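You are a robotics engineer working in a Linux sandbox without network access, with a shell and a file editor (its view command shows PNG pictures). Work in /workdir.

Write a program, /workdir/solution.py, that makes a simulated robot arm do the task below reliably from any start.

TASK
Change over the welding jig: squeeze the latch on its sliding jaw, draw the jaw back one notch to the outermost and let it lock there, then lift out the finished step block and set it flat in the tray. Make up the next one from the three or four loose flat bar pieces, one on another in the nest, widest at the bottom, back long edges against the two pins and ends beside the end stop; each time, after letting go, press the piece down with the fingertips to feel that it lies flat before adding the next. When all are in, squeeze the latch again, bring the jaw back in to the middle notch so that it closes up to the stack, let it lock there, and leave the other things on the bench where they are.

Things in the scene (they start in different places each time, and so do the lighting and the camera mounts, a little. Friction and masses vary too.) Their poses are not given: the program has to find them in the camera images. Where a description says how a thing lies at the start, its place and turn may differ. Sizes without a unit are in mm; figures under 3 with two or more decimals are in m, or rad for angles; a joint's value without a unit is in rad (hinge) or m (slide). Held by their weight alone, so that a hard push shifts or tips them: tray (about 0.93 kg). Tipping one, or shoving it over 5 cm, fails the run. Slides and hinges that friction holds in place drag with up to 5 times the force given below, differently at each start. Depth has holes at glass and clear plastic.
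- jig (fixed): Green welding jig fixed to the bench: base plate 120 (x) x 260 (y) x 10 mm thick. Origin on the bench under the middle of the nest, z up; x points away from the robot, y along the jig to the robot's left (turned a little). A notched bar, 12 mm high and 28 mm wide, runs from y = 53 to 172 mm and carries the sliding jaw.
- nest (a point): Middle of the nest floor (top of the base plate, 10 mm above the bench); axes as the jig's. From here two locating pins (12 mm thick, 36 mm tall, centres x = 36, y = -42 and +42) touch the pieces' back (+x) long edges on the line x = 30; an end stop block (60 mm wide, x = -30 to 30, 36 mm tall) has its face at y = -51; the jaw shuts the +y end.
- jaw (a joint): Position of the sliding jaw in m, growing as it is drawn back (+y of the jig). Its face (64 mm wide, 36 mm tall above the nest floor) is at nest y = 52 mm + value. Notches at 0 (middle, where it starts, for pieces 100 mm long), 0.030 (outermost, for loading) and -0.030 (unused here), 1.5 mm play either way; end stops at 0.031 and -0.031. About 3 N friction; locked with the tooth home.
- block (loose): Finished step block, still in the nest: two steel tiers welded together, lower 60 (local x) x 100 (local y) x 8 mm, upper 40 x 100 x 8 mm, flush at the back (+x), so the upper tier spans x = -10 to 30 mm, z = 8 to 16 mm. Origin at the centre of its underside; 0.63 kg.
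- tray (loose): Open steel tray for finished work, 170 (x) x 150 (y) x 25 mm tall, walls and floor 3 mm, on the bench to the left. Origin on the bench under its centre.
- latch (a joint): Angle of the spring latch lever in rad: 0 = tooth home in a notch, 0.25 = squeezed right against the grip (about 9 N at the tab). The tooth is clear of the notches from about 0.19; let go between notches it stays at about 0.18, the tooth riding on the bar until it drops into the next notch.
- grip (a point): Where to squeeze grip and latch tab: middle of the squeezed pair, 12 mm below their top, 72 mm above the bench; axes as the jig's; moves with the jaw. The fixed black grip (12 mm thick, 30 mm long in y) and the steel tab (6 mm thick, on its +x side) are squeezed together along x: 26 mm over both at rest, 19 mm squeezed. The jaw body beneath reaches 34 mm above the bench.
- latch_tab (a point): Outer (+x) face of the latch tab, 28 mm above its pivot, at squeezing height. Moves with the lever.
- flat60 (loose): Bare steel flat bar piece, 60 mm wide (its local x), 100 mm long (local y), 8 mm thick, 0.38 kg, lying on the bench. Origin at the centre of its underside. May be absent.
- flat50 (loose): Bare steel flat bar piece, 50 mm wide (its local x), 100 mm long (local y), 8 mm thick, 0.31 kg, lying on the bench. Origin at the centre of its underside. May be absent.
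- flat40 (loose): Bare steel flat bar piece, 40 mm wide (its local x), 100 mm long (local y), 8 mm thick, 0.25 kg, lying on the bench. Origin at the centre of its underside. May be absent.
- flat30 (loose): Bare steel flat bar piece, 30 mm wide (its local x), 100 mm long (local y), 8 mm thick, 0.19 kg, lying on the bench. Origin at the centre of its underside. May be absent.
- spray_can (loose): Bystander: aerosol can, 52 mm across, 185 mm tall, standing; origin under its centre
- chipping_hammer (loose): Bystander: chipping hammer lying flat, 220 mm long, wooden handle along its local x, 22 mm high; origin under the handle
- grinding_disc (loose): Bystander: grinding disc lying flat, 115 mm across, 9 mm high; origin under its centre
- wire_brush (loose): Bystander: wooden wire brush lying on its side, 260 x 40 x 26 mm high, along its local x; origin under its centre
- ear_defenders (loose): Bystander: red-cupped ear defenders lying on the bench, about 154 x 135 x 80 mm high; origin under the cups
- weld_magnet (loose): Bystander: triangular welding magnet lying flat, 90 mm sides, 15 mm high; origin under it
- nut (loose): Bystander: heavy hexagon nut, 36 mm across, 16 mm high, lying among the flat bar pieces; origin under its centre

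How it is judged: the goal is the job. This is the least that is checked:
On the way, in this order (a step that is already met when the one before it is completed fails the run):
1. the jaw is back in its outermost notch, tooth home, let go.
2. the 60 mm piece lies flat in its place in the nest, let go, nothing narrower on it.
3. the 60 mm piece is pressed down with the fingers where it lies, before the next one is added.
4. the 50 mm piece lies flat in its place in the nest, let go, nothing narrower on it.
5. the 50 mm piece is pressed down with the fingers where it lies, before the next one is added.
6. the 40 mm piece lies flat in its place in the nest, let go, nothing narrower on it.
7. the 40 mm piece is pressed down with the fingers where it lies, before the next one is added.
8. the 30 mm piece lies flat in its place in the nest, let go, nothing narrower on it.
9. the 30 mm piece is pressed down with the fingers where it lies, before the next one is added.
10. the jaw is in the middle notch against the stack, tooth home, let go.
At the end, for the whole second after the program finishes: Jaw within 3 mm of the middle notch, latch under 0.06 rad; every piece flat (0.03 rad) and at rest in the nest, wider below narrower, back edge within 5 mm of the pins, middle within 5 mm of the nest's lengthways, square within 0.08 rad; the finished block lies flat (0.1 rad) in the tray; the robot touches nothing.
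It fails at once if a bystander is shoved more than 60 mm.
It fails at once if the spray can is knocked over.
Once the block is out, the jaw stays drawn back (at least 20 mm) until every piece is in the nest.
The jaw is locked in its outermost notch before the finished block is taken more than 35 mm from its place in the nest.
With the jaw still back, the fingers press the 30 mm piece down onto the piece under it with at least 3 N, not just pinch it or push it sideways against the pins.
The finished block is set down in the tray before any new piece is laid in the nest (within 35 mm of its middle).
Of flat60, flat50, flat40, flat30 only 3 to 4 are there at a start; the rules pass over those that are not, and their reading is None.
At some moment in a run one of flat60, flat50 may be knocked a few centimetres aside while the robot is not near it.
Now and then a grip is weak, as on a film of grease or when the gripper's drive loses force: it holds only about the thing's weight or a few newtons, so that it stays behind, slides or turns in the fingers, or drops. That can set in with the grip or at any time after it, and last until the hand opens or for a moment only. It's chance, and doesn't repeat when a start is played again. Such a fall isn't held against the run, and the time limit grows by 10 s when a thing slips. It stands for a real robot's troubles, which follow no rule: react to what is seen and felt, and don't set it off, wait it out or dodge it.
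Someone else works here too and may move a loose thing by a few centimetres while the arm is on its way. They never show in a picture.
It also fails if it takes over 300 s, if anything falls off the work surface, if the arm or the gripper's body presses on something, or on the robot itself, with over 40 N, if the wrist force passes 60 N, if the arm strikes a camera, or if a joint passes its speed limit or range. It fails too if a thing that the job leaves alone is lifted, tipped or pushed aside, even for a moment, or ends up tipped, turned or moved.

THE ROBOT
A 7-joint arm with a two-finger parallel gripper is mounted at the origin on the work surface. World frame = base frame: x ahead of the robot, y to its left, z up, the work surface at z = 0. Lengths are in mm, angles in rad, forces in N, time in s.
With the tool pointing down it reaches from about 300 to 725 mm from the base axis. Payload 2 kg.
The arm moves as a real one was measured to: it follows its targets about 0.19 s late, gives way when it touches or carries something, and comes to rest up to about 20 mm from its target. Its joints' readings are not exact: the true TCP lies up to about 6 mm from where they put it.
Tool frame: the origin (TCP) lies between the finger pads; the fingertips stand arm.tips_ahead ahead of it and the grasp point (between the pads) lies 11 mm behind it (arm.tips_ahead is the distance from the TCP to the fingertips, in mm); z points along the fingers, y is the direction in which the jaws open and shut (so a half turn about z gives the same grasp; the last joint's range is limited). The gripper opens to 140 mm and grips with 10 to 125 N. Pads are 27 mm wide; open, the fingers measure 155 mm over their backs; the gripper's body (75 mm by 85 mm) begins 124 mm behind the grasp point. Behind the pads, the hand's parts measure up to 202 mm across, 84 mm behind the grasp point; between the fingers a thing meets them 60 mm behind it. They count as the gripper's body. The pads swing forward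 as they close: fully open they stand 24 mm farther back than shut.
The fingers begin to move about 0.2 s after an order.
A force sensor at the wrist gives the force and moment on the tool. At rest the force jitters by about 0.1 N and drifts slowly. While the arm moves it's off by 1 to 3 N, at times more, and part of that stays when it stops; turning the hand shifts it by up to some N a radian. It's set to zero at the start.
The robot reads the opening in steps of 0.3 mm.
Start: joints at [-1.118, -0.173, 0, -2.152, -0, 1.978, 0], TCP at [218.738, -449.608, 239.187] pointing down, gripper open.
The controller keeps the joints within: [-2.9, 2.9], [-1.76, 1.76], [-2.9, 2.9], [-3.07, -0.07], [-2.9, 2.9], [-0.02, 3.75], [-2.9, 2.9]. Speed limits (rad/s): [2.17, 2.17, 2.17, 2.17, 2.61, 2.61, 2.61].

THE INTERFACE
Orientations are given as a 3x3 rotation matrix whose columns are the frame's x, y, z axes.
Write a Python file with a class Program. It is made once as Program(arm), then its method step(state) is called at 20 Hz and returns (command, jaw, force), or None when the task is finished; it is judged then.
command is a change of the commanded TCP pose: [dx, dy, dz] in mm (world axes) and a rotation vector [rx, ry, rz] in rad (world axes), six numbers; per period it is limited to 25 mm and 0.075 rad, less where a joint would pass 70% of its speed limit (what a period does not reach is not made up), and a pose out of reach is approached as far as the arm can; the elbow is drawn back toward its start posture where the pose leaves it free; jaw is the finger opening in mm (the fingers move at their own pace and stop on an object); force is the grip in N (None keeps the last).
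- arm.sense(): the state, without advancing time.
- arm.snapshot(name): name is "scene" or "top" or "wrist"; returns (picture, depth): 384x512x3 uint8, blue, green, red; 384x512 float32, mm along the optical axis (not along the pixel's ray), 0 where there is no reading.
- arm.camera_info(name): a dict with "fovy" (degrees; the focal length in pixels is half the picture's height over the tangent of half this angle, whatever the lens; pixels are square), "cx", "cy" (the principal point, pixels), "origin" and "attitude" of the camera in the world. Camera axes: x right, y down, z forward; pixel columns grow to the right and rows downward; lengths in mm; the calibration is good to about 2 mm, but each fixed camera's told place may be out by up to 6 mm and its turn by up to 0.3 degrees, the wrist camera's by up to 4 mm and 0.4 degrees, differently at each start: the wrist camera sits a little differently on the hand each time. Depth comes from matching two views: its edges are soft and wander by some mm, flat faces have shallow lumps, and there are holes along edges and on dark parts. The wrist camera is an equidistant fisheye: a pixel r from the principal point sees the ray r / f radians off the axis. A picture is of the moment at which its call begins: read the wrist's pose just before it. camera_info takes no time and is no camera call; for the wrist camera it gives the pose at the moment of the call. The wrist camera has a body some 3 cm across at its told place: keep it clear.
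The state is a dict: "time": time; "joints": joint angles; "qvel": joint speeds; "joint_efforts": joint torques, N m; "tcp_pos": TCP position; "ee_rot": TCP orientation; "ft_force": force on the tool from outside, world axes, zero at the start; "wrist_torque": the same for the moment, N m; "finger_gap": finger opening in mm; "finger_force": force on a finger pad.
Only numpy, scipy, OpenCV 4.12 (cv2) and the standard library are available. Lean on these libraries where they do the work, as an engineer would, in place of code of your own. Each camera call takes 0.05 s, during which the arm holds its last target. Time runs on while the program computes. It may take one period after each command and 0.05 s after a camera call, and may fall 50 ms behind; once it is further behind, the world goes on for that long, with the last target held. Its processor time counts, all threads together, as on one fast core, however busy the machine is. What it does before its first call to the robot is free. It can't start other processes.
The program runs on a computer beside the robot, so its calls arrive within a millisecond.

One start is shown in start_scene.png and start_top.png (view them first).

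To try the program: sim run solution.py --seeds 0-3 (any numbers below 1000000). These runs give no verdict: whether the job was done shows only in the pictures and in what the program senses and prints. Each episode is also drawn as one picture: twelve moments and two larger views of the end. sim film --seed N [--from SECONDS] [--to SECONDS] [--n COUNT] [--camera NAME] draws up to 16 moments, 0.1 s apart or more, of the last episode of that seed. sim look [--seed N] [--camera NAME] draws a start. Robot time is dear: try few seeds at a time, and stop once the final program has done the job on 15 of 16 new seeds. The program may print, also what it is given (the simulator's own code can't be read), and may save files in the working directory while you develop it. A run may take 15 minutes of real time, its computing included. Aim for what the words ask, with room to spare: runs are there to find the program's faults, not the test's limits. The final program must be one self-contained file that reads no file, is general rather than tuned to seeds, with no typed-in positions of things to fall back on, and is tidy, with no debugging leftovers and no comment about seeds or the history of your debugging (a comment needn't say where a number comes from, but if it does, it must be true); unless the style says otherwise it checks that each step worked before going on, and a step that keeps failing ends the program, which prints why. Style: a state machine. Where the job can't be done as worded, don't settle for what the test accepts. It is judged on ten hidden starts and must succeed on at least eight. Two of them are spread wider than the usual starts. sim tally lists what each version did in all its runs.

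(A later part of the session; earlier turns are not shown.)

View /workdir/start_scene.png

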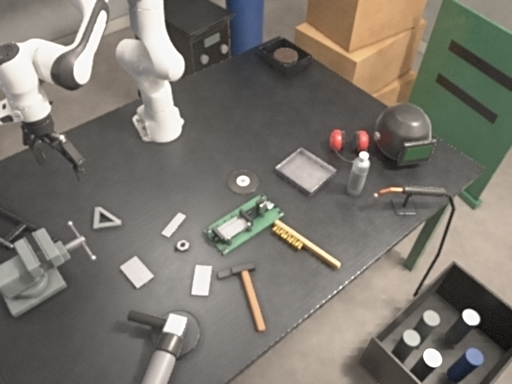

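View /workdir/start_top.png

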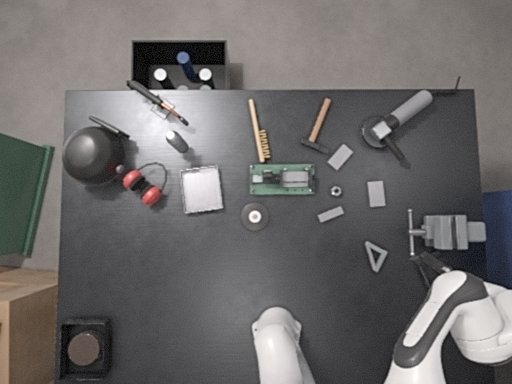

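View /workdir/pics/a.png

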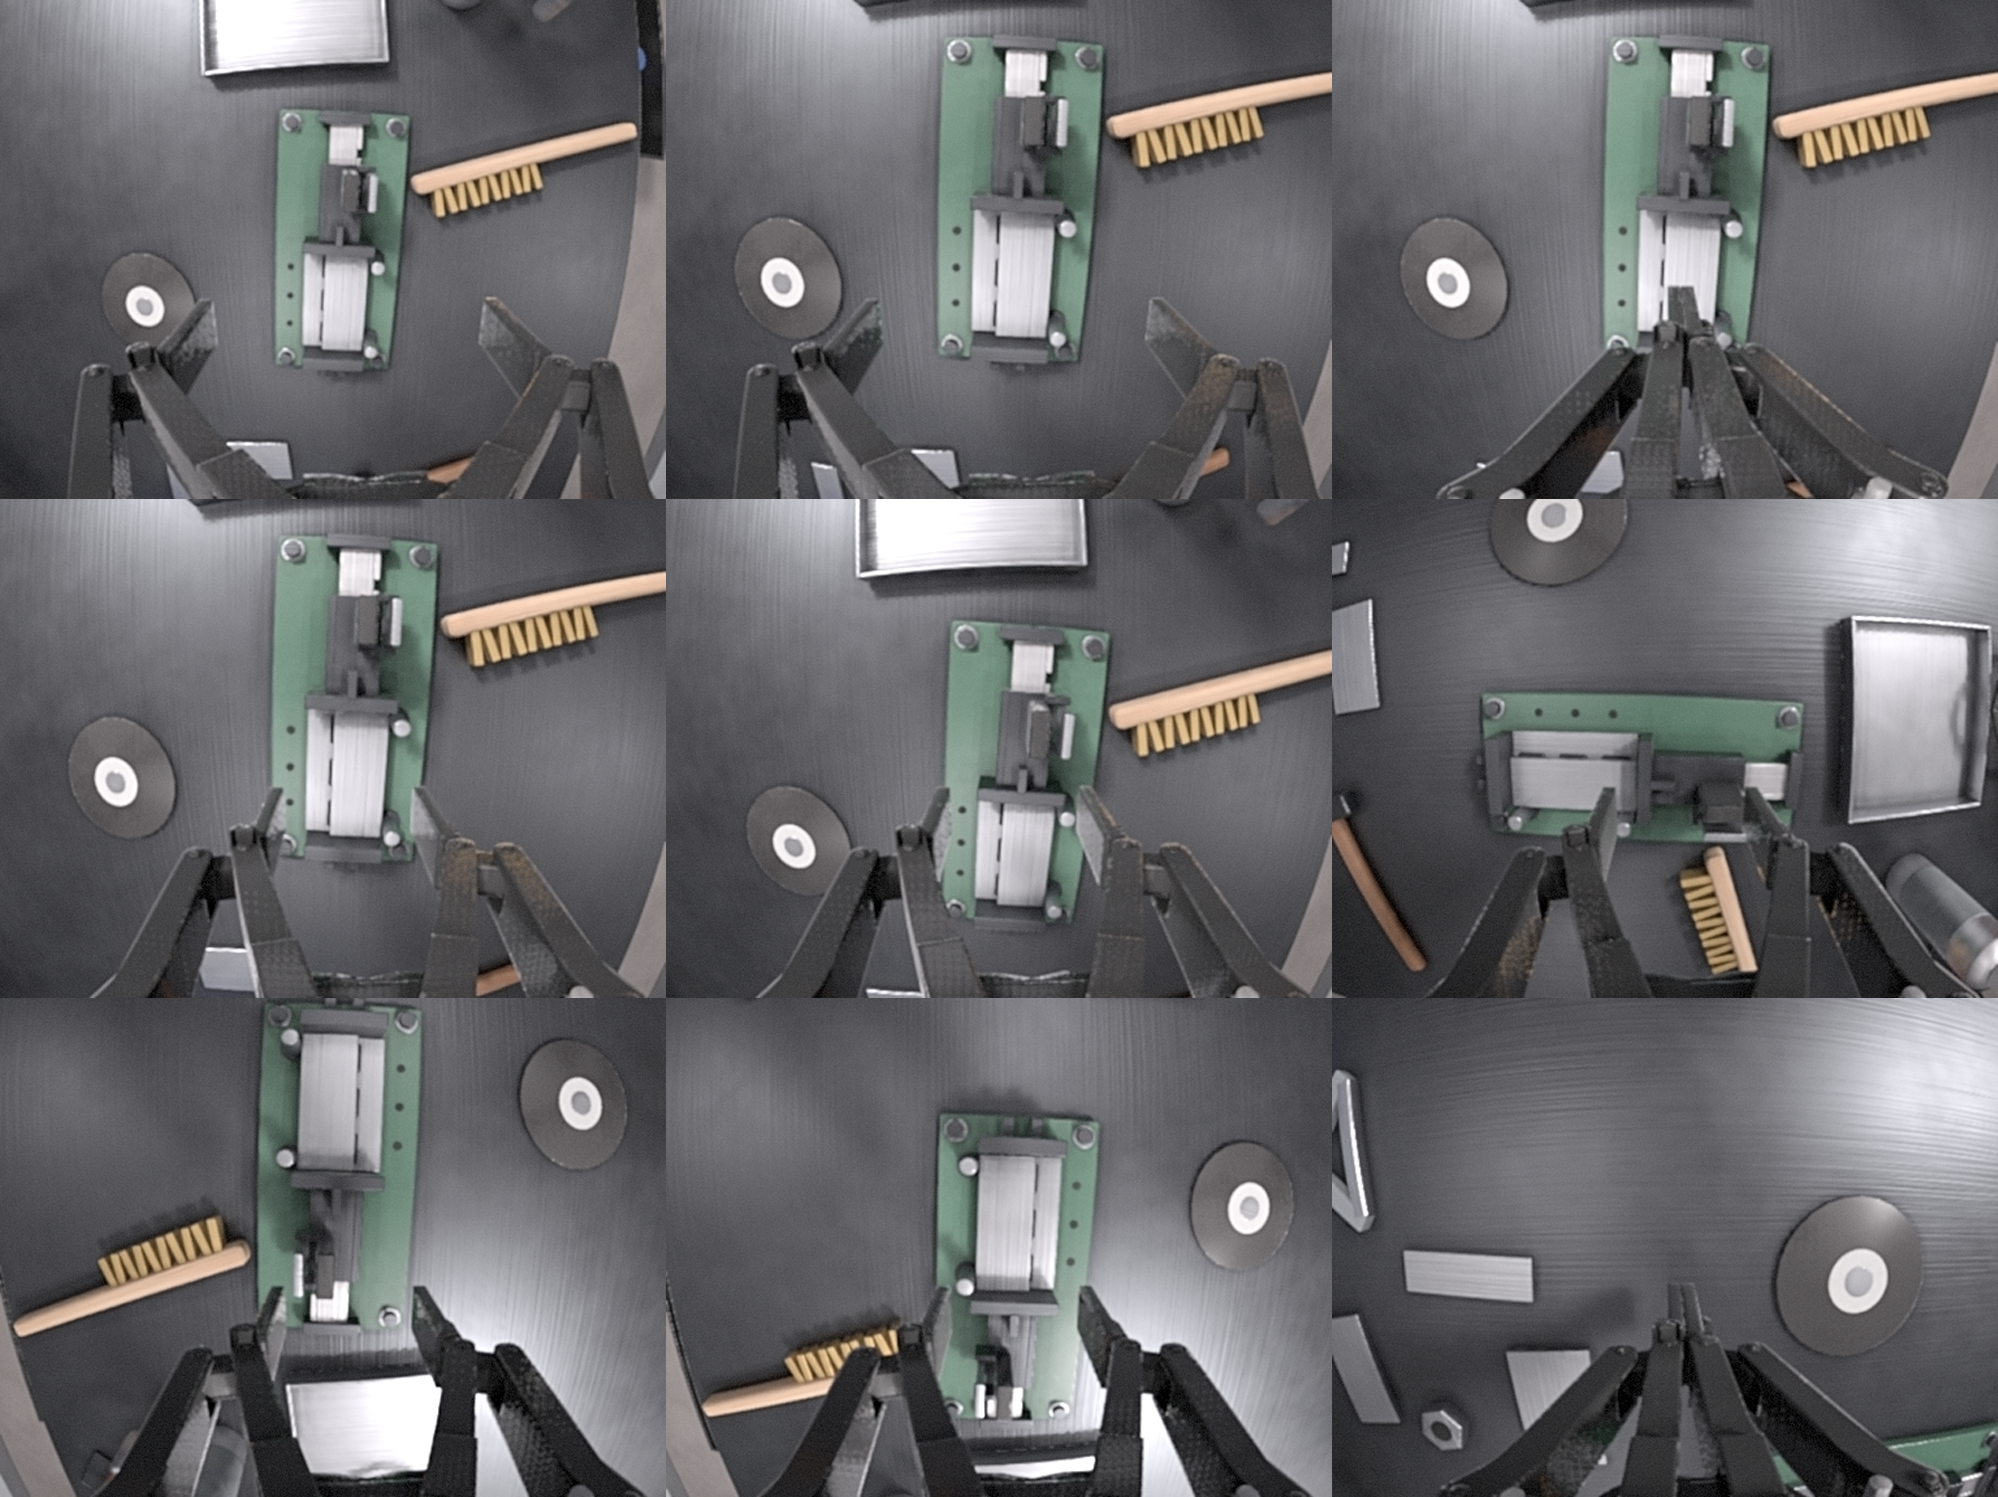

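```bash
cd /workdir; cat > dev/kin.py <<'E'
import numpy as np
from scipy.spatial.transform import Rotation as Ro
DH=[(0,333,0),(0,0,-np.pi/2),(0,316,np.pi/2),(82.5,0,np.pi/2),(-82.5,384,-np.pi/2),(0,0,np.pi/2),(88,0,np.pi/2)]
def fk(q,L=107):
    T=np.eye(4);Z=[];O=[]
    for (a,d,al),t in zip(DH,q):
        ca,sa,c,s=np.cos(al),np.sin(al),np.cos(t),np.sin(t)
        T=T@np.array([[c,-s,0,a],[s*ca,c*ca,-sa,-d*sa],[s*sa,c*sa,ca,d*ca],[0,0,0,1]])
        Z.append(T[:3,2]);O.append(T[:3,3])
    p=T[:3,3]+L*T[:3,2];Z=np.array(Z);O=np.array(O)
    return p,T[:3,:3],np.vstack([np.cross(Z,p-O).T,Z.T])
E
cat > dev/id.py <<'E'
import pickle,sys;sys.path.insert(0,'dev')
from kin import *
np.set_printoptions(precision=2,suppress=True,linewidth=200)
log,shots=pickle.load(open('data/p1.pkl','rb'))
for l in log[::200]:
    p,R,J=fk(l['joints'],0);print(R.T@(l['tcp_pos']-p),Ro.from_matrix(R.T@l['ee_rot']).as_rotvec(),l['joints'])
L=(R.T@(l['tcp_pos']-p))[2];Ro7=R.T@l['ee_rot']
q0=np.array([-1.118,-0.173,0,-2.152,0,1.978,0]);q=q0.copy();Q=[]
for l in log:
    for k in range(3):
        p,R,J=fk(q,L);e=np.r_[l['cmd']-p,Ro.from_matrix(l['cR']@(R@Ro7).T).as_rotvec()]
        Ji=np.linalg.pinv(J);q=q+Ji@e+0.05*(np.eye(7)-Ji@J)@(q0-q)
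    Q.append(q)
Q=np.array(Q);A=np.array([l['joints'] for l in log]);V=np.array([l['qvel'] for l in log])
for i in list(range(0,130,4))+list(range(480,800,10)): print(i,(Q[i-1]-A[i])*1000,V[i]*1000,Q[i,2])
E
python3 dev/id.py
cat > dev/v2.py <<'E'
import pickle,cv2,numpy as np
log,shots=pickle.load(open('data/p1.pkl','rb'))
def cloud(ci,dp):
    f=192/(np.radians(ci['fovy'])/2) if 0 else 192/np.tan(np.radians(ci['fovy'])/2)
    v,u=np.mgrid[:384,:512];x=(u-ci['cx'])/f;y=(v-ci['cy'])/f;r=np.hypot(x,y)+1e-9;k=np.tan(r)/r
    return np.dstack([x*k*dp,y*k*dp,dp])@ci['attitude'].T+ci['origin'],f
def ortho(ci,im,z,f,c,res=.5):
    X,Y=np.meshgrid(c[0]+np.arange(-85,85,res),c[1]-np.arange(-160,160,res))
    P=(np.dstack([X,Y,X*0+z])-ci['origin'])@ci['attitude'];r=np.hypot(P[...,0],P[...,1]);k=np.arctan2(r,P[...,2])/r*f
    return cv2.remap(im,(P[...,0]*k+ci['cx']).astype('f4'),(P[...,1]*k+ci['cy']).astype('f4'),cv2.INTER_CUBIC)
a=[];b=[]
for n,st,ci,im,dp in shots[1:9]:
    if n in('b0','b70','a'):continue
    P,f=cloud(ci,dp)
    z=cv2.applyColorMap(np.clip((P[...,2]+10)*2.5,0,255).astype(np.uint8),cv2.COLORMAP_TURBO); z[dp==0]=0
    a.append(ortho(ci,im,10,f,(606,118)));b.append(ortho(ci,z,10,f,(606,118)))
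    m=(dp>0)&(abs(P[...,2])<7);Pm=P[m];co=np.linalg.lstsq(np.c_[Pm[:,:2]-[606,118],np.ones(len(Pm))],Pm[:,2],rcond=None);print(n,co[0],np.sqrt(co[1]/len(Pm)))
cv2.imwrite('pics/a.png',np.vstack([np.hstack(a),np.hstack(b)]))
E
python3 dev/v2.py
```

View /workdir/pics/a.png

```text
[ -0.    -0.   342.87] [ 0. -0. -0.] [-1.12 -0.17  0.   -2.16 -0.    1.98  0.  ]
[ -0.     0.   342.87] [-0. -0.  0.] [ 0.07  0.27  0.04 -1.92 -0.03  2.16  1.71]
[  0.     0.   342.87] [0. 0. 0.] [ 0.11  0.29  0.04 -1.89 -0.02  2.16 -1.4 ]
[  0.    -0.   342.87] [ 0.  0. -0.] [-0.17 -0.14 -0.03 -2.67 -0.02  2.51 -0.19]
[  0.    -0.   342.87] [ 0.  0. -0.] [-0.19 -0.05 -0.01 -2.7  -0.01  2.64 -0.18]
[  0.    -0.   342.87] [ 0.  0. -0.] [-0.19 -0.1  -0.01 -2.7  -0.01  2.6  -0.18]
0 [ 499.38   63.47  435.83 -541.25   89.67  616.08 -261.77] [-0.68 -0.59 -0.79 -0.24  0.17  1.08  0.05] 0.0005732763140265677
4 [  5.91 -12.66   8.88 -14.58   1.86   2.09  19.69] [ 0.12 -0.8   1.65 -6.27  0.31  0.51  0.24] 0.013824490448421186
8 [ 19.48 -46.03  27.26 -47.73   8.56   7.19  63.16] [ 49.88 -18.9   86.37 -63.22   0.49  -0.69 175.4 ] 0.04412451471757771
12 [ 26.36 -76.46  43.53 -74.76  22.78  13.13  91.53] [ 138.38 -153.57  178.58 -185.18   13.84    0.34  391.04] 0.09157886201982214
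16 [ 26.67 -85.14  61.32 -82.89  37.14  18.21 111.42] [ 199.34 -248.37  244.81 -256.84   86.     -0.74  528.66] 0.1560623676639642
20 [ 22.84 -77.01  83.04 -73.82  51.08  22.21 127.55] [ 256.03 -249.31  302.87 -249.66  131.2     0.28  650.25] 0.2362307641919844
24 [ 12.11 -57.6  107.8  -51.77  63.71  26.48 138.69] [ 312.15 -182.59  349.72 -177.1   158.07    0.24  760.81] 0.32921352170531687
28 [ -8.63 -29.44 134.62 -20.69  70.77  30.02 144.7 ] [353.53 -65.52 379.07 -65.38 150.08  39.82 851.96] 0.43080467040296
32 [-39.41   8.81 162.4   19.58  67.17  28.16 147.97] [358.69   3.64 386.31  -0.72 101.79  87.99 907.29] 0.5355383055354559
36 [-75.95  64.95 188.22  75.2   47.7   20.41 152.96] [350.94 171.44 369.   146.87   0.59  93.31 948.85] 0.6349279233399571
40 [-102.07  110.95  203.64  112.57   -3.81   14.6   165.82] [323.06 386.55 310.39 339.88  -6.54  66.08 915.33] 0.7103019157544979
44 [-88.94 145.71 185.35 133.48 -63.82   6.41 181.05] [ 346.27  524.59  204.63  458.15 -262.39   19.07  915.66] 0.7262023784104378
48 [-29.32 155.82 117.93 141.77 -89.83  -8.39 171.47] [ 400.55  569.63   65.72  507.4  -334.69    0.4   816.59] 0.6715568767501784
52 [ 34.39 133.71  36.1  136.46 -76.07 -28.68 132.17] [ 383.1   528.97    0.03  489.19 -294.3     0.46  643.79] 0.5909264117009562
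56 [ 70.99  92.58 -28.43 114.01 -44.74 -43.4   80.43] [ 379.26  402.51 -122.82  408.89 -186.57  -42.49  415.46] 0.5214531268312983
60 [ 63.05  44.94 -47.26  70.08 -17.15 -35.51  34.44] [ 301.2   227.6  -187.53  267.11  -61.01  -67.72  177.85] 0.476438674120222
64 [ 38.8   15.66 -35.3   36.51  -6.66 -25.53  14.1 ] [ 186.45   47.94 -191.44   76.8    -0.76  -26.67    6.14] 0.4545576526721956
68 [ 17.12  12.24 -11.32  28.69  -3.35 -22.05  11.88] [ 153.35    0.16 -168.67   22.8    -0.06   -8.02    0.24] 0.444484650288219
72 [ -8.37  11.69  15.66  25.61  -1.84 -21.52  10.87] [ 151.      0.44 -157.52   10.5    -0.17    0.24   -0.43] 0.4398247780689896
76 [-35.23  11.44  43.44  23.73  -1.14 -21.46  10.42] [ 139.8    -0.14 -146.61    8.04   -0.43   -0.47   -0.59] 0.4376642841066191
80 [-60.93  11.31  70.5   22.    -1.63 -21.43  10.2 ] [ 128.07    0.2  -136.16    9.03   16.82    0.66   -0.18] 0.4366615746005968
84 [-85.11  11.25  96.25  20.44  -6.17 -21.44  10.1 ] [ 118.39    0.85 -126.49    7.09   26.81    0.13   -0.54] 0.43619598637929213
88 [-107.74   11.24  120.37   19.07  -11.3   -21.42   10.05] [ 109.63   -0.67 -118.01    6.83   25.85   -0.49   -0.22] 0.4359797524988827
92 [-133.92   11.68  146.29   14.24  -17.16  -17.51    8.64] [ 76.56  -0.18 -79.95   3.8   15.99  -0.43  -0.35] 0.43408612808190267
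96 [-155.47   15.45  158.57   -8.88  -22.24    9.46    1.04] [  74.16   -0.99 -112.96   -2.21   19.86    0.55  -38.01] 0.4262595031697618
100 [-174.75   22.55  170.91  -33.53  -29.5    52.11   -1.04] [  35.57   21.95 -127.84  -94.94   18.83   16.76  -87.9 ] 0.4127818467145484
104 [-184.91   26.01  179.71  -39.82  -36.67   70.98    1.84] [   9.74   68.58 -128.07 -166.97   10.21  222.   -105.91] 0.3950048600826478
108 [-187.43   24.2   185.19  -33.62  -42.08   65.3     7.66] [   3.85   82.33 -115.32 -154.71    8.05  229.7  -101.1 ] 0.3761929844754863
112 [-185.52   19.1   190.18  -22.21  -45.08   50.08   15.64] [  10.89   61.68  -94.37 -105.41   10.45  166.5   -77.59] 0.3618064443050865
116 [-184.34   11.41  198.38   -9.73  -45.87   30.69   24.41] [ 34.55  21.04 -65.18 -36.5   15.18  58.06 -33.95] 0.3556870692887749
120 [-190.81   10.23  206.04   -7.44  -48.01   26.44   26.94] [ 56.79   0.19 -49.1    1.05  16.41   6.52  -5.24] 0.35290447962665344
124 [-200.19   10.08  214.25   -7.45  -50.5    25.73   27.59] [ 49.06  -0.01 -48.46  -0.1   14.63   2.91  -7.3 ] 0.35159520457432103
128 [-208.32   10.01  222.95   -7.46  -53.15   25.4    29.38] [ 40.56  -0.22 -45.77  -0.03  14.64   0.69 -11.33] 0.3509788342544907
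480 [-467.37  -10.25  489.68   -2.04  138.65   18.67  -90.29] [-20.77  -0.61  21.47   0.57   0.96   2.38   0.13] 0.41117549911141593
490 [-458.88  -10.31  480.94   -2.03  138.91   18.46  -90.49] [-16.88  -0.11  17.67  -0.31  -0.14   0.23   0.65] 0.4118782069690263
500 [-454.55   -1.02  476.06    7.69  133.37   16.56  -84.98] [-12.32  -0.62  16.22   0.84   0.12   4.85  -0.68] 0.4157748231176753
510 [-453.88   10.21  473.99   19.    126.61   13.43  -78.23] [-9.8   6.28 13.85 12.82  0.32 -0.32 -0.57] 0.4211243507523378
520 [-454.5    12.07  473.25   20.33  119.7    12.37  -71.42] [-7.57 23.57 11.94 25.11  0.09 -0.74 -0.01] 0.42655665910068236
530 [-455.93   12.23  473.36   20.53  112.55   11.18  -64.44] [-5.76 21.3   9.55 24.6   0.52 -0.26  0.1 ] 0.431825847519602
540 [-455.26    6.5   471.76   15.04  111.41   10.91  -63.27] [-6.3   2.28  5.91  2.36 -0.14  0.38 -0.15] 0.4337368766939614
550 [-450.09   -2.87  466.85    5.15  117.66   11.87  -69.23] [-6.85 -0.37  3.54 -1.08 -0.37  1.18  0.11] 0.4308227467409176
560 [-442.51  -14.4   460.36   -7.1   124.89   12.96  -76.27] [-5.71  0.24  3.31  0.39  0.58  0.8   0.37] 0.4258943364345006
570 [-434.6   -25.91  453.51  -14.57  131.76   13.93  -83.07] [ -5.54  -0.1    2.34 -12.09   0.09  -0.25  -0.38] 0.42041409051358114
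580 [-426.61  -37.31  446.63  -20.87  138.36   14.77  -89.7 ] [ -5.59  -3.97   1.42 -13.72  -0.58   0.85   0.05] 0.4146568494824611
590 [-421.87  -33.44  442.67  -16.62  139.17   14.94  -90.67] [-3.15 -4.13  3.91 -3.49  0.04  0.06 -0.11] 0.4125535178293569
600 [-416.42  -35.02  441.98  -17.7   141.45   14.96  -84.71] [ 0.33 -3.35 16.76 -5.19  3.04  1.89  0.96] 0.41653183589176185
610 [-410.75  -35.4   438.63  -17.57  142.13   14.95  -79.17] [ 0.07 -4.7  15.98 -5.29  2.38 -0.76 13.66] 0.42105170937996583
620 [-405.11  -35.79  435.29  -17.43  143.97   14.94  -79.05] [-0.03 -3.91 15.61 -4.56  2.22  0.06 15.27] 0.42562735428735404
630 [-399.51  -36.2   432.38  -17.29  146.03   14.9   -79.02] [ 0.08 -3.72 14.5  -4.31  1.62 -0.23 14.78] 0.43026624436700506
640 [-398.12  -35.28  428.95  -16.32  146.21   14.9   -81.84] [ 0.92 -0.17 -0.01  0.48 -0.12 -0.28  0.31] 0.4304361329274044
650 [-402.23  -33.36  424.85  -14.77  143.66   14.94  -87.88] [ 0.26  0.37 -0.68  0.42 -0.52  0.27 -0.25] 0.4258601238656907
660 [-407.71  -30.89  420.17  -12.7   140.58   14.97  -95.36] [ 0.08 -0.71 -2.85 -0.7  -0.71 -0.67  0.17] 0.42114249714121554
670 [-411.36  -28.35  420.61  -10.52  137.53   14.97 -102.83] [-8.89  0.62 -7.99 -0.82  0.07 -0.67  0.2 ] 0.41655882191399385
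680 [-412.32  -25.71  419.77   -8.21  134.43   14.58 -110.26] [-9.84  0.38 -5.91 -0.24  0.3   0.72 -0.14] 0.4120553223893777
690 [-410.16  -25.2   420.76   -7.75  133.94   14.25 -110.86] [-0.09  0.28 -0.68  0.06 -0.18  0.24  0.17] 0.41195260387671595
700 [-409.98  -25.21  420.86   -7.74  133.96   14.21 -110.67] [-0.86 -0.32 -0.62 -1.4  -0.39  0.63 -0.67] 0.41204050343778487
710 [-409.49  -25.2   420.89   -7.74  133.96   14.19 -110.25] [-0.46 -1.13 -0.15 -0.46 -0.12 -0.2  -0.67] 0.41205886088859756
720 [-409.08  -25.21  420.89   -7.74  133.96   14.2  -109.91] [-1.1   0.53 -0.03  0.1   0.08 -0.17 -0.76] 0.41206269476026125
730 [-412.62   -8.4   424.58  -10.45  126.57   29.81 -104.  ] [ -1.32  -0.11  -0.4  -14.46  -0.23  29.25  -0.12] 0.41629563113809215
740 [-418.85    6.26  430.48   -4.17  116.33   33.49  -96.15] [ -0.81  39.05  -1.46 -10.18  -0.67  48.84  -0.23] 0.422274192390747
750 [-426.      7.33  436.87   -4.35  104.44   33.96  -87.21] [-0.63 41.05 -0.78 -4.84  0.5  46.48 -0.75] 0.4286886061760963
760 [-433.96    9.51  443.42   -4.32   90.51   34.83  -76.95] [ 0.05 42.6  -0.42 -4.31  0.13 47.21 -0.7 ] 0.43524021706615773
770 [-442.56   11.78  449.92   -4.28   74.18   35.61  -65.06] [-0.24 43.63 -0.38 -4.73 -0.39 47.57 -0.73] 0.44172205223144034
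780 [-451.66   14.28  456.1    -4.21   55.05   36.26  -51.25] [-0.49 43.99  0.4  -2.47  0.08 46.89 -0.56] 0.44786828105881993
790 [-460.99   28.06  461.63   -4.43   32.71   47.91  -34.86] [ 0.06  0.79  0.28 -0.29  0.6   0.5  -0.61] 0.4532928697346733
b [-0.00269071 -0.00772814  0.62410437] [1.01886659]
c [-0.00197693 -0.00600061  1.30915747] [1.17844198]
d [ 0.00682287 -0.00986109  1.57260999] [1.46208453]
e [ 0.0108776  -0.00293947  1.56396166] [1.51955437]
f [ 0.01002019 -0.0036464   1.06386906] [1.35556191]
```

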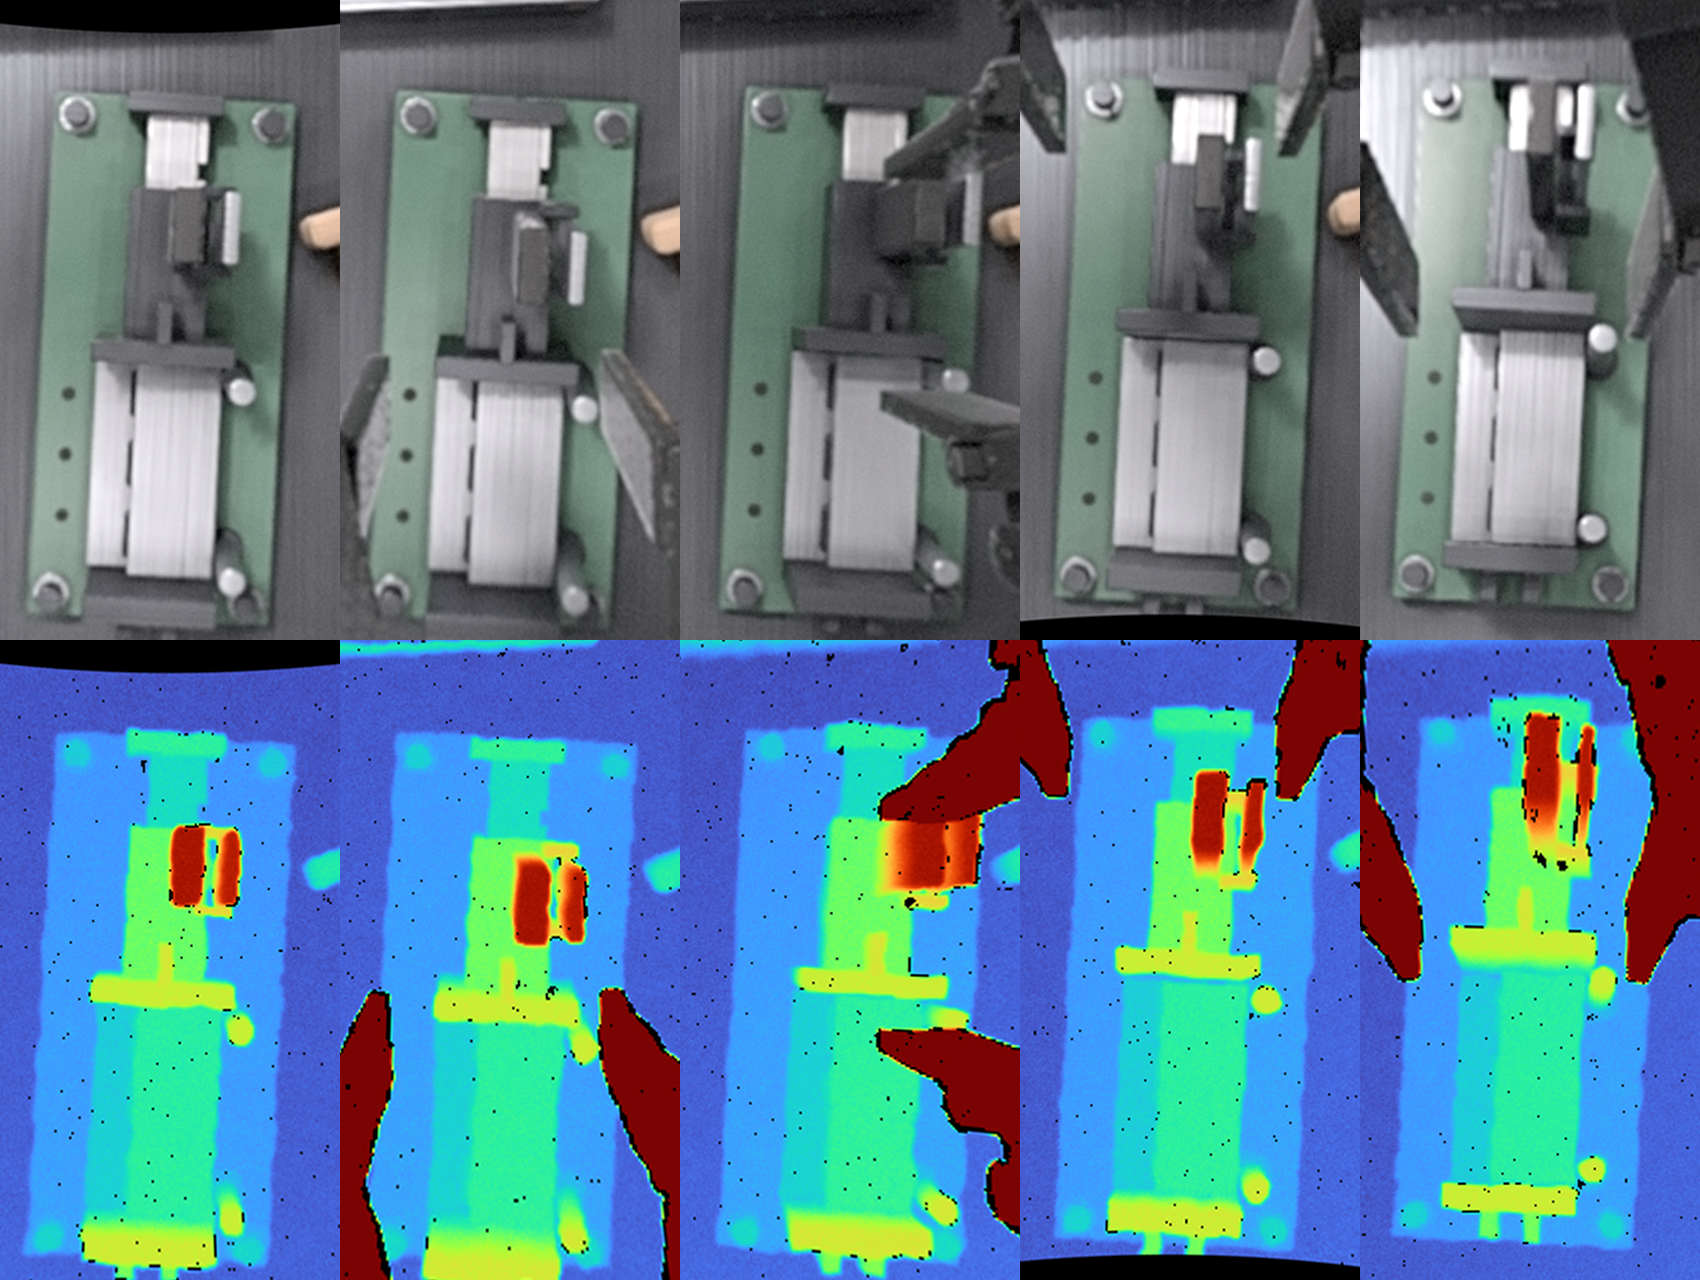

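```bash
cd /workdir; cat > dev/id2.py <<'E'
import pickle,sys;sys.path.insert(0,'dev')
from kin import *
np.set_printoptions(precision=2,suppress=True,linewidth=200)
log,shots=pickle.load(open('data/p1.pkl','rb'))
L=342.87;Q=[]
for l in log:
    q=l['joints'].copy()
    for k in range(3):
        p,R,J=fk(q,L);e=np.r_[l['cmd']-p,Ro.from_matrix(l['cR']@R.T).as_rotvec()]
        q=q+np.linalg.pinv(J)@e
    Q.append(q)
Q=np.array(Q);A=np.array([l['joints'] for l in log]);V=np.array([l['qvel'] for l in log]);F=np.array([l['finger_force'] for l in log])
for j in range(7):
  for D in (1,2,3,4):
    i=np.arange(10,len(A));i=i[(abs(V[i,j])>.012)&(F[i]==0)]
    s=Q[i-D,j]-A[i,j];M=np.c_[V[i,j],np.sign(V[i,j]),np.ones(len(i)),(V[np.minimum(i+1,len(A)-1),j]-V[i-1,j])/.1]
    c=np.linalg.lstsq(M,s,rcond=None)[0];print(j+1,D,len(i),c*1000,'%.2f'%(1000*np.std(M@c-s)))
for i in list(range(205,245,2))+list(range(725,760,2)):print(i,(Q[i-1]-A[i])*1000,V[i]*1000,log[i]['joint_efforts'])
E
python3 dev/id2.py
```

```text
1 1 334 [96.29 -0.62 -7.64 18.55] 9.27
1 2 334 [47.24 -0.39 -7.77 14.74] 9.51
1 3 334 [-2.03 -0.18 -7.89 12.93] 9.73
1 4 334 [-51.2   -0.02  -8.    13.2 ] 9.94
2 1 408 [244.98  13.31  -3.43  23.07] 6.21
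2 2 408 [198.69  13.34  -3.62  13.01] 5.95
2 3 408 [150.73  13.31  -3.74   4.68] 5.89
2 4 408 [101.55  13.2   -3.78  -1.71] 5.95
3 1 400 [209.11  -4.77  13.   -29.75] 12.59
3 2 400 [153.39  -4.44  13.1  -34.23] 12.76
3 3 400 [ 97.39  -4.15  13.18 -36.58] 12.87
3 4 400 [ 41.44  -3.92  13.25 -36.86] 12.91
4 1 242 [248.89  15.48   3.6   20.79] 8.63
4 2 242 [201.93  15.3    3.49  10.81] 8.42
4 3 242 [153.51  15.1    3.39   2.67] 8.36
4 4 242 [103.97  14.88   3.29  -3.42] 8.41
5 1 144 [214.94  14.83  -2.06  -0.47] 3.90
5 2 144 [161.96  15.    -2.25  -8.37] 4.08
5 3 144 [106.26  15.1   -2.37 -14.32] 4.24
5 4 144 [ 48.92  15.1   -2.39 -18.18] 4.37
6 1 255 [181.68  27.35  -0.79  15.29] 5.10
6 2 255 [139.3   27.39  -1.23   8.56] 4.83
6 3 255 [92.86 27.45 -1.49  3.04] 4.63
6 4 255 [43.55 27.44 -1.56 -0.97] 4.48
7 1 281 [190.42  12.77   1.3    9.99] 7.40
7 2 281 [141.17  12.62   1.27   1.93] 7.38
7 3 281 [90.96 12.68  1.21 -3.94] 7.31
7 4 281 [40.12 12.83  1.12 -7.44] 7.18
205 [ -5.52  -5.42   6.8   -8.49  19.02  28.   -18.01] [ 8.41 -0.27 -8.33 -1.04  2.7  -0.23 -1.54] [  0.84 -40.04   0.01  23.69   1.4    3.59  -0.29]
207 [ -2.12  -4.56   7.66  -7.25  18.69  27.6  -13.55] [ 8.11  0.01 -4.87  0.01  2.61  0.06 -0.79] [  1.1  -40.03   0.24  23.68   1.44   3.56  -0.32]
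209 [ 2.43 -2.88  9.96 -4.86 17.54 26.81 -5.18] [22.57 -0.1  -0.96  0.73  5.27  1.03  0.12] [  1.56 -39.98   0.61  23.78   1.48   3.57  -0.22]
211 [ 6.91 -0.43 12.58 -1.37 15.83 25.61  6.06] [52.78  0.26  0.2  -0.03  8.95  1.95  0.5 ] [  1.69 -39.94   0.94  23.92   1.43   3.56   0.02]
213 [10.82  2.71 14.45  3.14 13.97 24.03 19.1 ] [86.17  0.2  -0.11  0.39 12.66  1.91 -0.08] [  1.63 -39.87   1.09  24.07   1.43   3.57   0.31]
215 [13.86  6.43 15.2   8.54 12.55 22.1  30.19] [113.48  -0.2    0.31   0.09   3.61   3.45  66.61] [  1.5  -39.71   1.34  24.33   1.38   3.57   0.4 ]
217 [15.21 10.62 15.56 14.6  12.15 19.93 34.93] [133.26  -0.11   0.29   0.54   0.81   2.36 114.89] [  1.3  -39.6    1.45  24.56   1.36   3.6    0.39]
219 [15.16 15.   15.43 20.8  11.94 17.79 35.88] [141.86  -0.42   0.47   6.29   0.59  -0.14 134.77] [  1.03 -39.44   1.51  24.83   1.31   3.58   0.33]
221 [14.18 19.28 14.64 25.95 11.95 15.81 34.45] [137.26   1.41   2.1   17.86   0.15   1.25 137.87] [  0.81 -39.02   1.56  24.76   1.29   3.47   0.28]
223 [12.77 22.4  12.82 29.04 12.11 14.04 31.21] [118.03  14.66  11.99  32.64  -0.44   0.53 129.24] [  0.6  -38.78   1.48  24.71   1.2    3.4    0.33]
225 [10.37 23.28 10.57 29.58 12.25 12.65 26.53] [ 98.84  26.46  14.7   41.41   0.8    0.12 112.44] [  0.44 -38.9    1.3   24.68   1.19   3.38   0.32]
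227 [ 6.78 21.89  8.25 27.81 12.59 11.87 20.44] [79.11 32.82  6.46 40.79 -0.15 -0.17 86.46] [  0.28 -39.12   1.17  24.66   1.11   3.3    0.31]
229 [ 2.64 18.92  5.84 24.36 13.36 11.78 13.49] [52.42 29.21  0.36 32.32 -0.52  0.25 53.71] [  0.09 -39.34   0.96  24.7    1.18   3.25   0.31]
231 [ 0.79 16.47  4.01 21.77 13.99 11.79  9.54] [18.34 18.54 -0.37 18.9  -0.21  0.68 19.02] [  0.2  -39.53   0.86  24.77   1.19   3.28   0.31]
233 [ 0.75 15.13  3.37 20.44 14.21 11.79  8.6 ] [-1.14  8.15 -1.89  8.65  0.45  0.12  0.17] [  0.48 -39.6    0.91  24.79   1.17   3.3    0.32]
235 [ 0.74 14.61  3.37 19.85 14.22 11.79  8.6 ] [-0.12  2.77 -0.27  4.16  0.45  0.76  0.19] [  0.59 -39.55   0.84  24.78   1.22   3.34   0.36]
237 [ 0.74 14.54  3.38 19.66 14.21 11.8   8.6 ] [ 0.04  0.36  0.66  1.57 -0.21 -0.54  0.35] [  0.6  -39.5    0.7   24.79   1.22   3.31   0.32]
239 [ 0.74 14.54  3.37 19.55 14.21 11.79  8.6 ] [ 0.76  0.4   0.63  0.21  0.43  0.17 -0.86] [  0.67 -39.51   0.69  24.77   1.2    3.23   0.32]
241 [ 0.74 14.54  3.39 19.52 14.21 11.79  8.61] [0.91 0.05 0.73 0.95 0.18 0.5  0.41] [  0.78 -39.5    0.67  24.74   1.26   3.28   0.29]
243 [ 0.75 14.54  3.37 19.51 14.21 11.79  8.61] [ 0.36 -0.14 -0.07  0.63 -0.15  0.13 -0.09] [  0.84 -39.49   0.49  24.73   1.32   3.27   0.33]
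725 [  0.46  -5.64  -5.56 -10.38   9.24  25.17 -19.39] [-0.61 -0.28  1.32  0.21  0.71  7.69  0.  ] [ -0.91 -22.72  -0.37  19.56   0.83   3.42  -0.31]
727 [  0.51  -1.71  -5.55 -11.21   9.31  28.98 -19.39] [ 0.18 -0.24 -0.49 -0.3  -0.27 13.23 -0.27] [ -0.9  -22.27  -0.38  19.27   0.86   3.46  -0.28]
729 [  0.57   2.25  -5.55 -11.77   9.39  32.16 -19.39] [-0.86  1.02  0.47 -7.06  0.27 21.98 -0.48] [ -0.86 -21.92  -0.38  19.08   0.85   3.38  -0.27]
731 [  0.62   6.24  -5.54 -11.14   9.48  34.12 -19.38] [ -0.67   0.13  -0.04 -20.81   0.46  33.96  -0.67] [ -0.86 -21.64  -0.37  19.08   0.83   3.43  -0.26]
733 [  0.68  10.25  -5.52  -9.46   9.55  35.29 -19.38] [ -0.44   0.07   0.24 -26.     0.62  38.1   -0.7 ] [ -0.91 -21.41  -0.35  19.19   0.84   3.47  -0.34]
735 [  0.73  13.9   -5.51  -7.52   9.63  36.01 -19.39] [  0.12   9.31  -0.49 -25.38  -0.72  41.75  -0.67] [ -0.93 -21.26  -0.35  19.14   0.86   3.39  -0.3 ]
737 [  0.74  16.29  -5.5   -6.09   9.71  36.32 -19.42] [  0.24  23.38  -0.27 -17.34  -0.34  46.52  -0.7 ] [ -0.85 -21.27  -0.34  19.09   0.84   3.42  -0.34]
739 [  0.76  17.38  -5.46  -5.33   9.8   36.32 -19.46] [ -0.39  35.41   0.95 -12.14  -0.19  49.46  -0.39] [ -0.91 -21.36  -0.34  19.1    0.84   3.39  -0.33]
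741 [  0.76  17.6   -5.39  -5.02   9.89  36.2  -19.5 ] [-0.53 41.97  0.29 -7.87  0.17 48.91 -0.37] [ -0.89 -21.4   -0.26  19.03   0.87   3.46  -0.31]
743 [  0.74  17.44  -5.3   -4.99  10.    36.08 -19.54] [-0.66 44.31 -0.25 -6.06  0.16 48.65 -0.31] [ -0.83 -21.58  -0.29  18.93   0.92   3.46  -0.31]
745 [  0.73  17.23  -5.2   -5.04  10.11  36.01 -19.56] [-0.99 43.15  0.08 -5.04  0.61 47.96  0.13] [ -0.83 -21.68  -0.26  18.85   0.87   3.47  -0.33]
747 [  0.7   17.12  -5.09  -5.09  10.22  36.01 -19.6 ] [-0.71 42.5  -0.44 -5.99  0.32 48.11 -0.48] [ -0.9  -21.73  -0.28  18.75   0.87   3.39  -0.32]
749 [  0.68  17.12  -5.01  -5.11  10.33  36.04 -19.65] [-0.8  41.4   0.58 -5.67 -0.08 47.88  0.14] [ -0.9  -21.84  -0.26  18.67   0.86   3.4   -0.27]
751 [  0.65  17.19  -4.9   -5.1   10.42  36.09 -19.69] [-0.03 41.06 -0.14 -6.79 -0.08 47.2  -0.64] [ -0.89 -21.88  -0.25  18.59   0.82   3.47  -0.3 ]
753 [  0.63  17.31  -4.82  -5.05  10.54  36.14 -19.74] [-0.53 41.26  0.25 -5.92 -0.15 46.99 -1.05] [ -0.87 -21.96  -0.25  18.51   0.9    3.44  -0.32]
755 [  0.59  17.43  -4.72  -4.99  10.65  36.2  -19.79] [-0.73 41.44 -0.4  -5.62 -0.33 47.65  0.52] [ -0.88 -21.99  -0.21  18.49   0.84   3.46  -0.34]
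757 [  0.56  17.53  -4.62  -4.94  10.75  36.24 -19.83] [-0.33 41.38 -1.01 -6.3   0.51 46.67  0.22] [ -0.89 -22.12  -0.19  18.44   0.83   3.47  -0.29]
759 [  0.52  17.63  -4.53  -4.87  10.87  36.28 -19.89] [-0.31 42.47 -0.19 -5.69  0.59 46.5  -0.29] [ -0.87 -22.12  -0.18  18.3    0.83   3.44  -0.37]
```

```bash
cd /workdir; cat > dev/probe2.py <<'E'
import numpy as np, pickle, os, cv2
from collections import deque
from scipy.spatial.transform import Rotation as Ro
def Rz(y): c,s=np.cos(y),np.sin(y); return np.array([[c,s,0],[s,-c,0],[0,0,-1.]])
class Program:
    def __init__(s, arm):
        s.arm=arm; s.log=[]; s.g=s.run(); s.p=None; s.tag=''; s.I=np.zeros(6); s.par=(0.3,0,2)
    def step(s, st):
        s.st=st
        if s.p is None:
            s.p=st['tcp_pos'].copy(); s.R=st['ee_rot'].copy(); s.cp,s.cR=s.p.copy(),s.R.copy(); s.h=deque([(s.p,s.R)]*5,5)
        try: next(s.g)
        except StopIteration:
            pickle.dump(s.log,open('/workdir/data/p2.pkl','wb')); return None
        s.h.append((s.p.copy(),s.R.copy())); p,R=s.h[0]
        e=np.r_[p-st['tcp_pos'],Ro.from_matrix(R@st['ee_rot'].T).as_rotvec()]
        kp,ds,ki=s.par; D=np.array([4,4,4,.012,.012,.012]); e0=np.array([1.2]*3+[.004]*3)
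        s.I=np.clip(s.I+ki*.05*np.clip(e,-3*e0,3*e0),-5*D,5*D)
        u=kp*np.clip(e,-8*e0,8*e0)+ds*D*np.clip(e/e0,-1,1)+s.I
        cp=s.p+u[:3]; cR=Ro.from_rotvec(u[3:]).as_matrix()@s.R
        c=np.r_[cp-s.cp,Ro.from_matrix(cR@s.cR.T).as_rotvec()]; s.cp,s.cR=cp,cR
        s.log.append(dict(st,e=e,u=u,tag=s.tag))
        return c,60,40
    def wait(s,t):
        for _ in range(int(t*20)): yield
    def mv(s,p,yaw,T):
        p0,R0=s.p.copy(),s.R.copy(); rv=Ro.from_matrix(Rz(yaw)@R0.T).as_rotvec(); n=int(T*20); s.tag='mv'
        for i in range(1,n+1):
            t=i/n; a=t*t*(3-2*t)
            s.p=p0+a*(np.array(p)-p0); s.R=Ro.from_rotvec(rv*a).as_matrix()@R0; yield
        s.tag='w'; yield from s.wait(1.5)
    def run(s):
        yield from s.mv([560,0,220],-1.57,2.5)
        for par in ((0.5,0,3.5),(0.3,.5,3),(0.3,.75,4)):
            s.par=par
            yield from s.mv([560,-250,200],-.8,1.4)
            yield from s.mv([560,-250,120],-.8,.8)
            yield from s.mv([560,-250,124],-.8,.2)
            yield from s.mv([600,60,150],-1.57,1.6)
            yield from s.mv([596,63,150],-1.6,.3)
E
sim run dev/probe2.py --seeds 1
cat > dev/v3.py <<'E'
import pickle,numpy as np
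np.set_printoptions(precision=1,suppress=True,linewidth=220)
log=pickle.load(open('data/p2.pkl','rb'))
for i in range(1,len(log)):
    if log[i]['tag']=='w' and log[i-1]['tag']=='mv':
        E=np.array([l['e'] for l in log[i:i+30:3]]);print(np.linalg.norm(E[:,:3],axis=1),np.linalg.norm(E[:,3:],axis=1).__mul__(1000).round(),log[i+29]['u']*[1,1,1,1e3,1e3,1e3])
E
python3 dev/v3.py
```

```text
seed 1: ran (40.7 s)
  peaks (forces smoothed over 0.04 s; joint_speed as a share of its limit): {'wrist_N': 2.41, 'joint_speed': 0.56}
seed 1 drawn, picture: /workdir/pics/film_8_1.png
1 run
[5.8 9.9 8.8 7.1 6.7 6.5 6.1 5.7 5.5 5. ] [14. 16. 15. 15. 14. 12. 12. 13. 11.  8.] [-0.1 -0.9  7.3 -7.2  2.1 11.5]
[5.5 7.2 7.4 4.8 3.6 3.1 2.3 2.1 2.1 2. ] [10. 19. 23. 24. 24. 21. 16. 12.  8.  5.] [ -3.    6.1   5.9  13.4   4.6 -11.9]
[4.5 5.4 4.6 2.8 1.5 1.  0.9 1.  1.2 1.2] [ 9. 10.  5.  3.  4.  5.  5.  4.  4.  5.] [  0.7  -1.7   6.3 -11.4   0.6  -7.5]
[1.6 3.7 2.4 1.3 1.1 1.  0.9 0.8 0.8 0.8] [5. 8. 6. 3. 2. 2. 1. 1. 1. 1.] [-4.6 -0.6  4.5 -9.  16.2 -3. ]
[9.1 6.7 4.6 3.1 1.1 0.8 0.7 0.5 1.6 1.7] [ 8. 14. 19. 24. 24. 19. 14. 10.  7.  5.] [ 1.4  2.   3.1  2.8  5.5 12.4]
[3.5 4.7 3.1 2.7 2.2 1.2 1.1 1.5 1.9 1.9] [17. 23. 11.  9.  7.  4.  3.  3.  5.  5.] [ -0.9   5.9   4.7  16.6 -14.6 -12.9]
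[8.2 7.  4.  4.1 3.2 2.  1.8 3.7 2.4 2.1] [10.  7. 19. 25. 21. 15. 11.  9.  7.  7.] [-5.2  5.2  5.5 -4.4  3.  -1.6]
[4.5 5.  5.2 1.9 3.  1.4 3.1 1.7 3.1 1.4] [9. 7. 7. 1. 5. 5. 7. 4. 6. 4.] [-1.9  2.   2.5 -2.8  7.2  9.6]
[2.1 4.3 2.9 1.4 1.7 1.3 1.2 1.2 1.1 1.1] [6. 6. 2. 3. 5. 3. 1. 1. 2. 2.] [-2.6 -1.3  1.9 -3.4 14.2 -6. ]
[8.6 4.2 4.2 1.  2.5 1.8 0.7 1.7 0.7 1.3] [ 3. 10. 15. 15. 14. 12. 14. 11.  7.  5.] [-0.8  2.7  3.4  4.9 -6.1  7.5]
[1.9 1.7 1.7 3.9 2.4 2.6 1.6 3.4 1.6 2.4] [20. 21. 11.  5.  5.  6.  4.  7.  5.  2.] [  6.3   2.8   3.6  19.  -22.7  -7.6]
[10.3  5.7  5.9  6.6  6.6  3.9  4.2  4.8  1.3  3.6] [10.  8. 22. 25. 18. 11. 13.  8.  2.  6.] [ 3.2  3.  -0.3 -7.3 -2.9 15.6]
[6.1 8.7 9.2 3.5 5.2 1.5 3.8 1.6 4.5 1.5] [10.  5. 11. 11. 12.  5.  6.  5.  8.  2.] [-4.1  2.2  6.5  1.4  9.4  6.7]
[1.1 2.9 1.6 2.6 2.3 1.5 1.2 1.2 1.2 1.2] [3. 2. 2. 3. 2. 2. 3. 3. 3. 3.] [ 2.8 -3.6  2.5 -8.6 -5.   9.4]
[2.1 5.  5.2 4.8 2.9 3.7 2.6 3.1 2.5 6. ] [ 7.  8. 11.  8. 14. 16. 12.  8.  8. 10.] [  2.4   9.1   3.5  20.6 -20.4   7.8]
[2.5 5.8 1.8 5.9 2.6 5.2 1.  3.6 1.3 2.9] [11.  8.  1.  3. 10.  9.  2.  6.  3.  6.] [  4.   10.    3.8  18.6 -10.   13. ]
```

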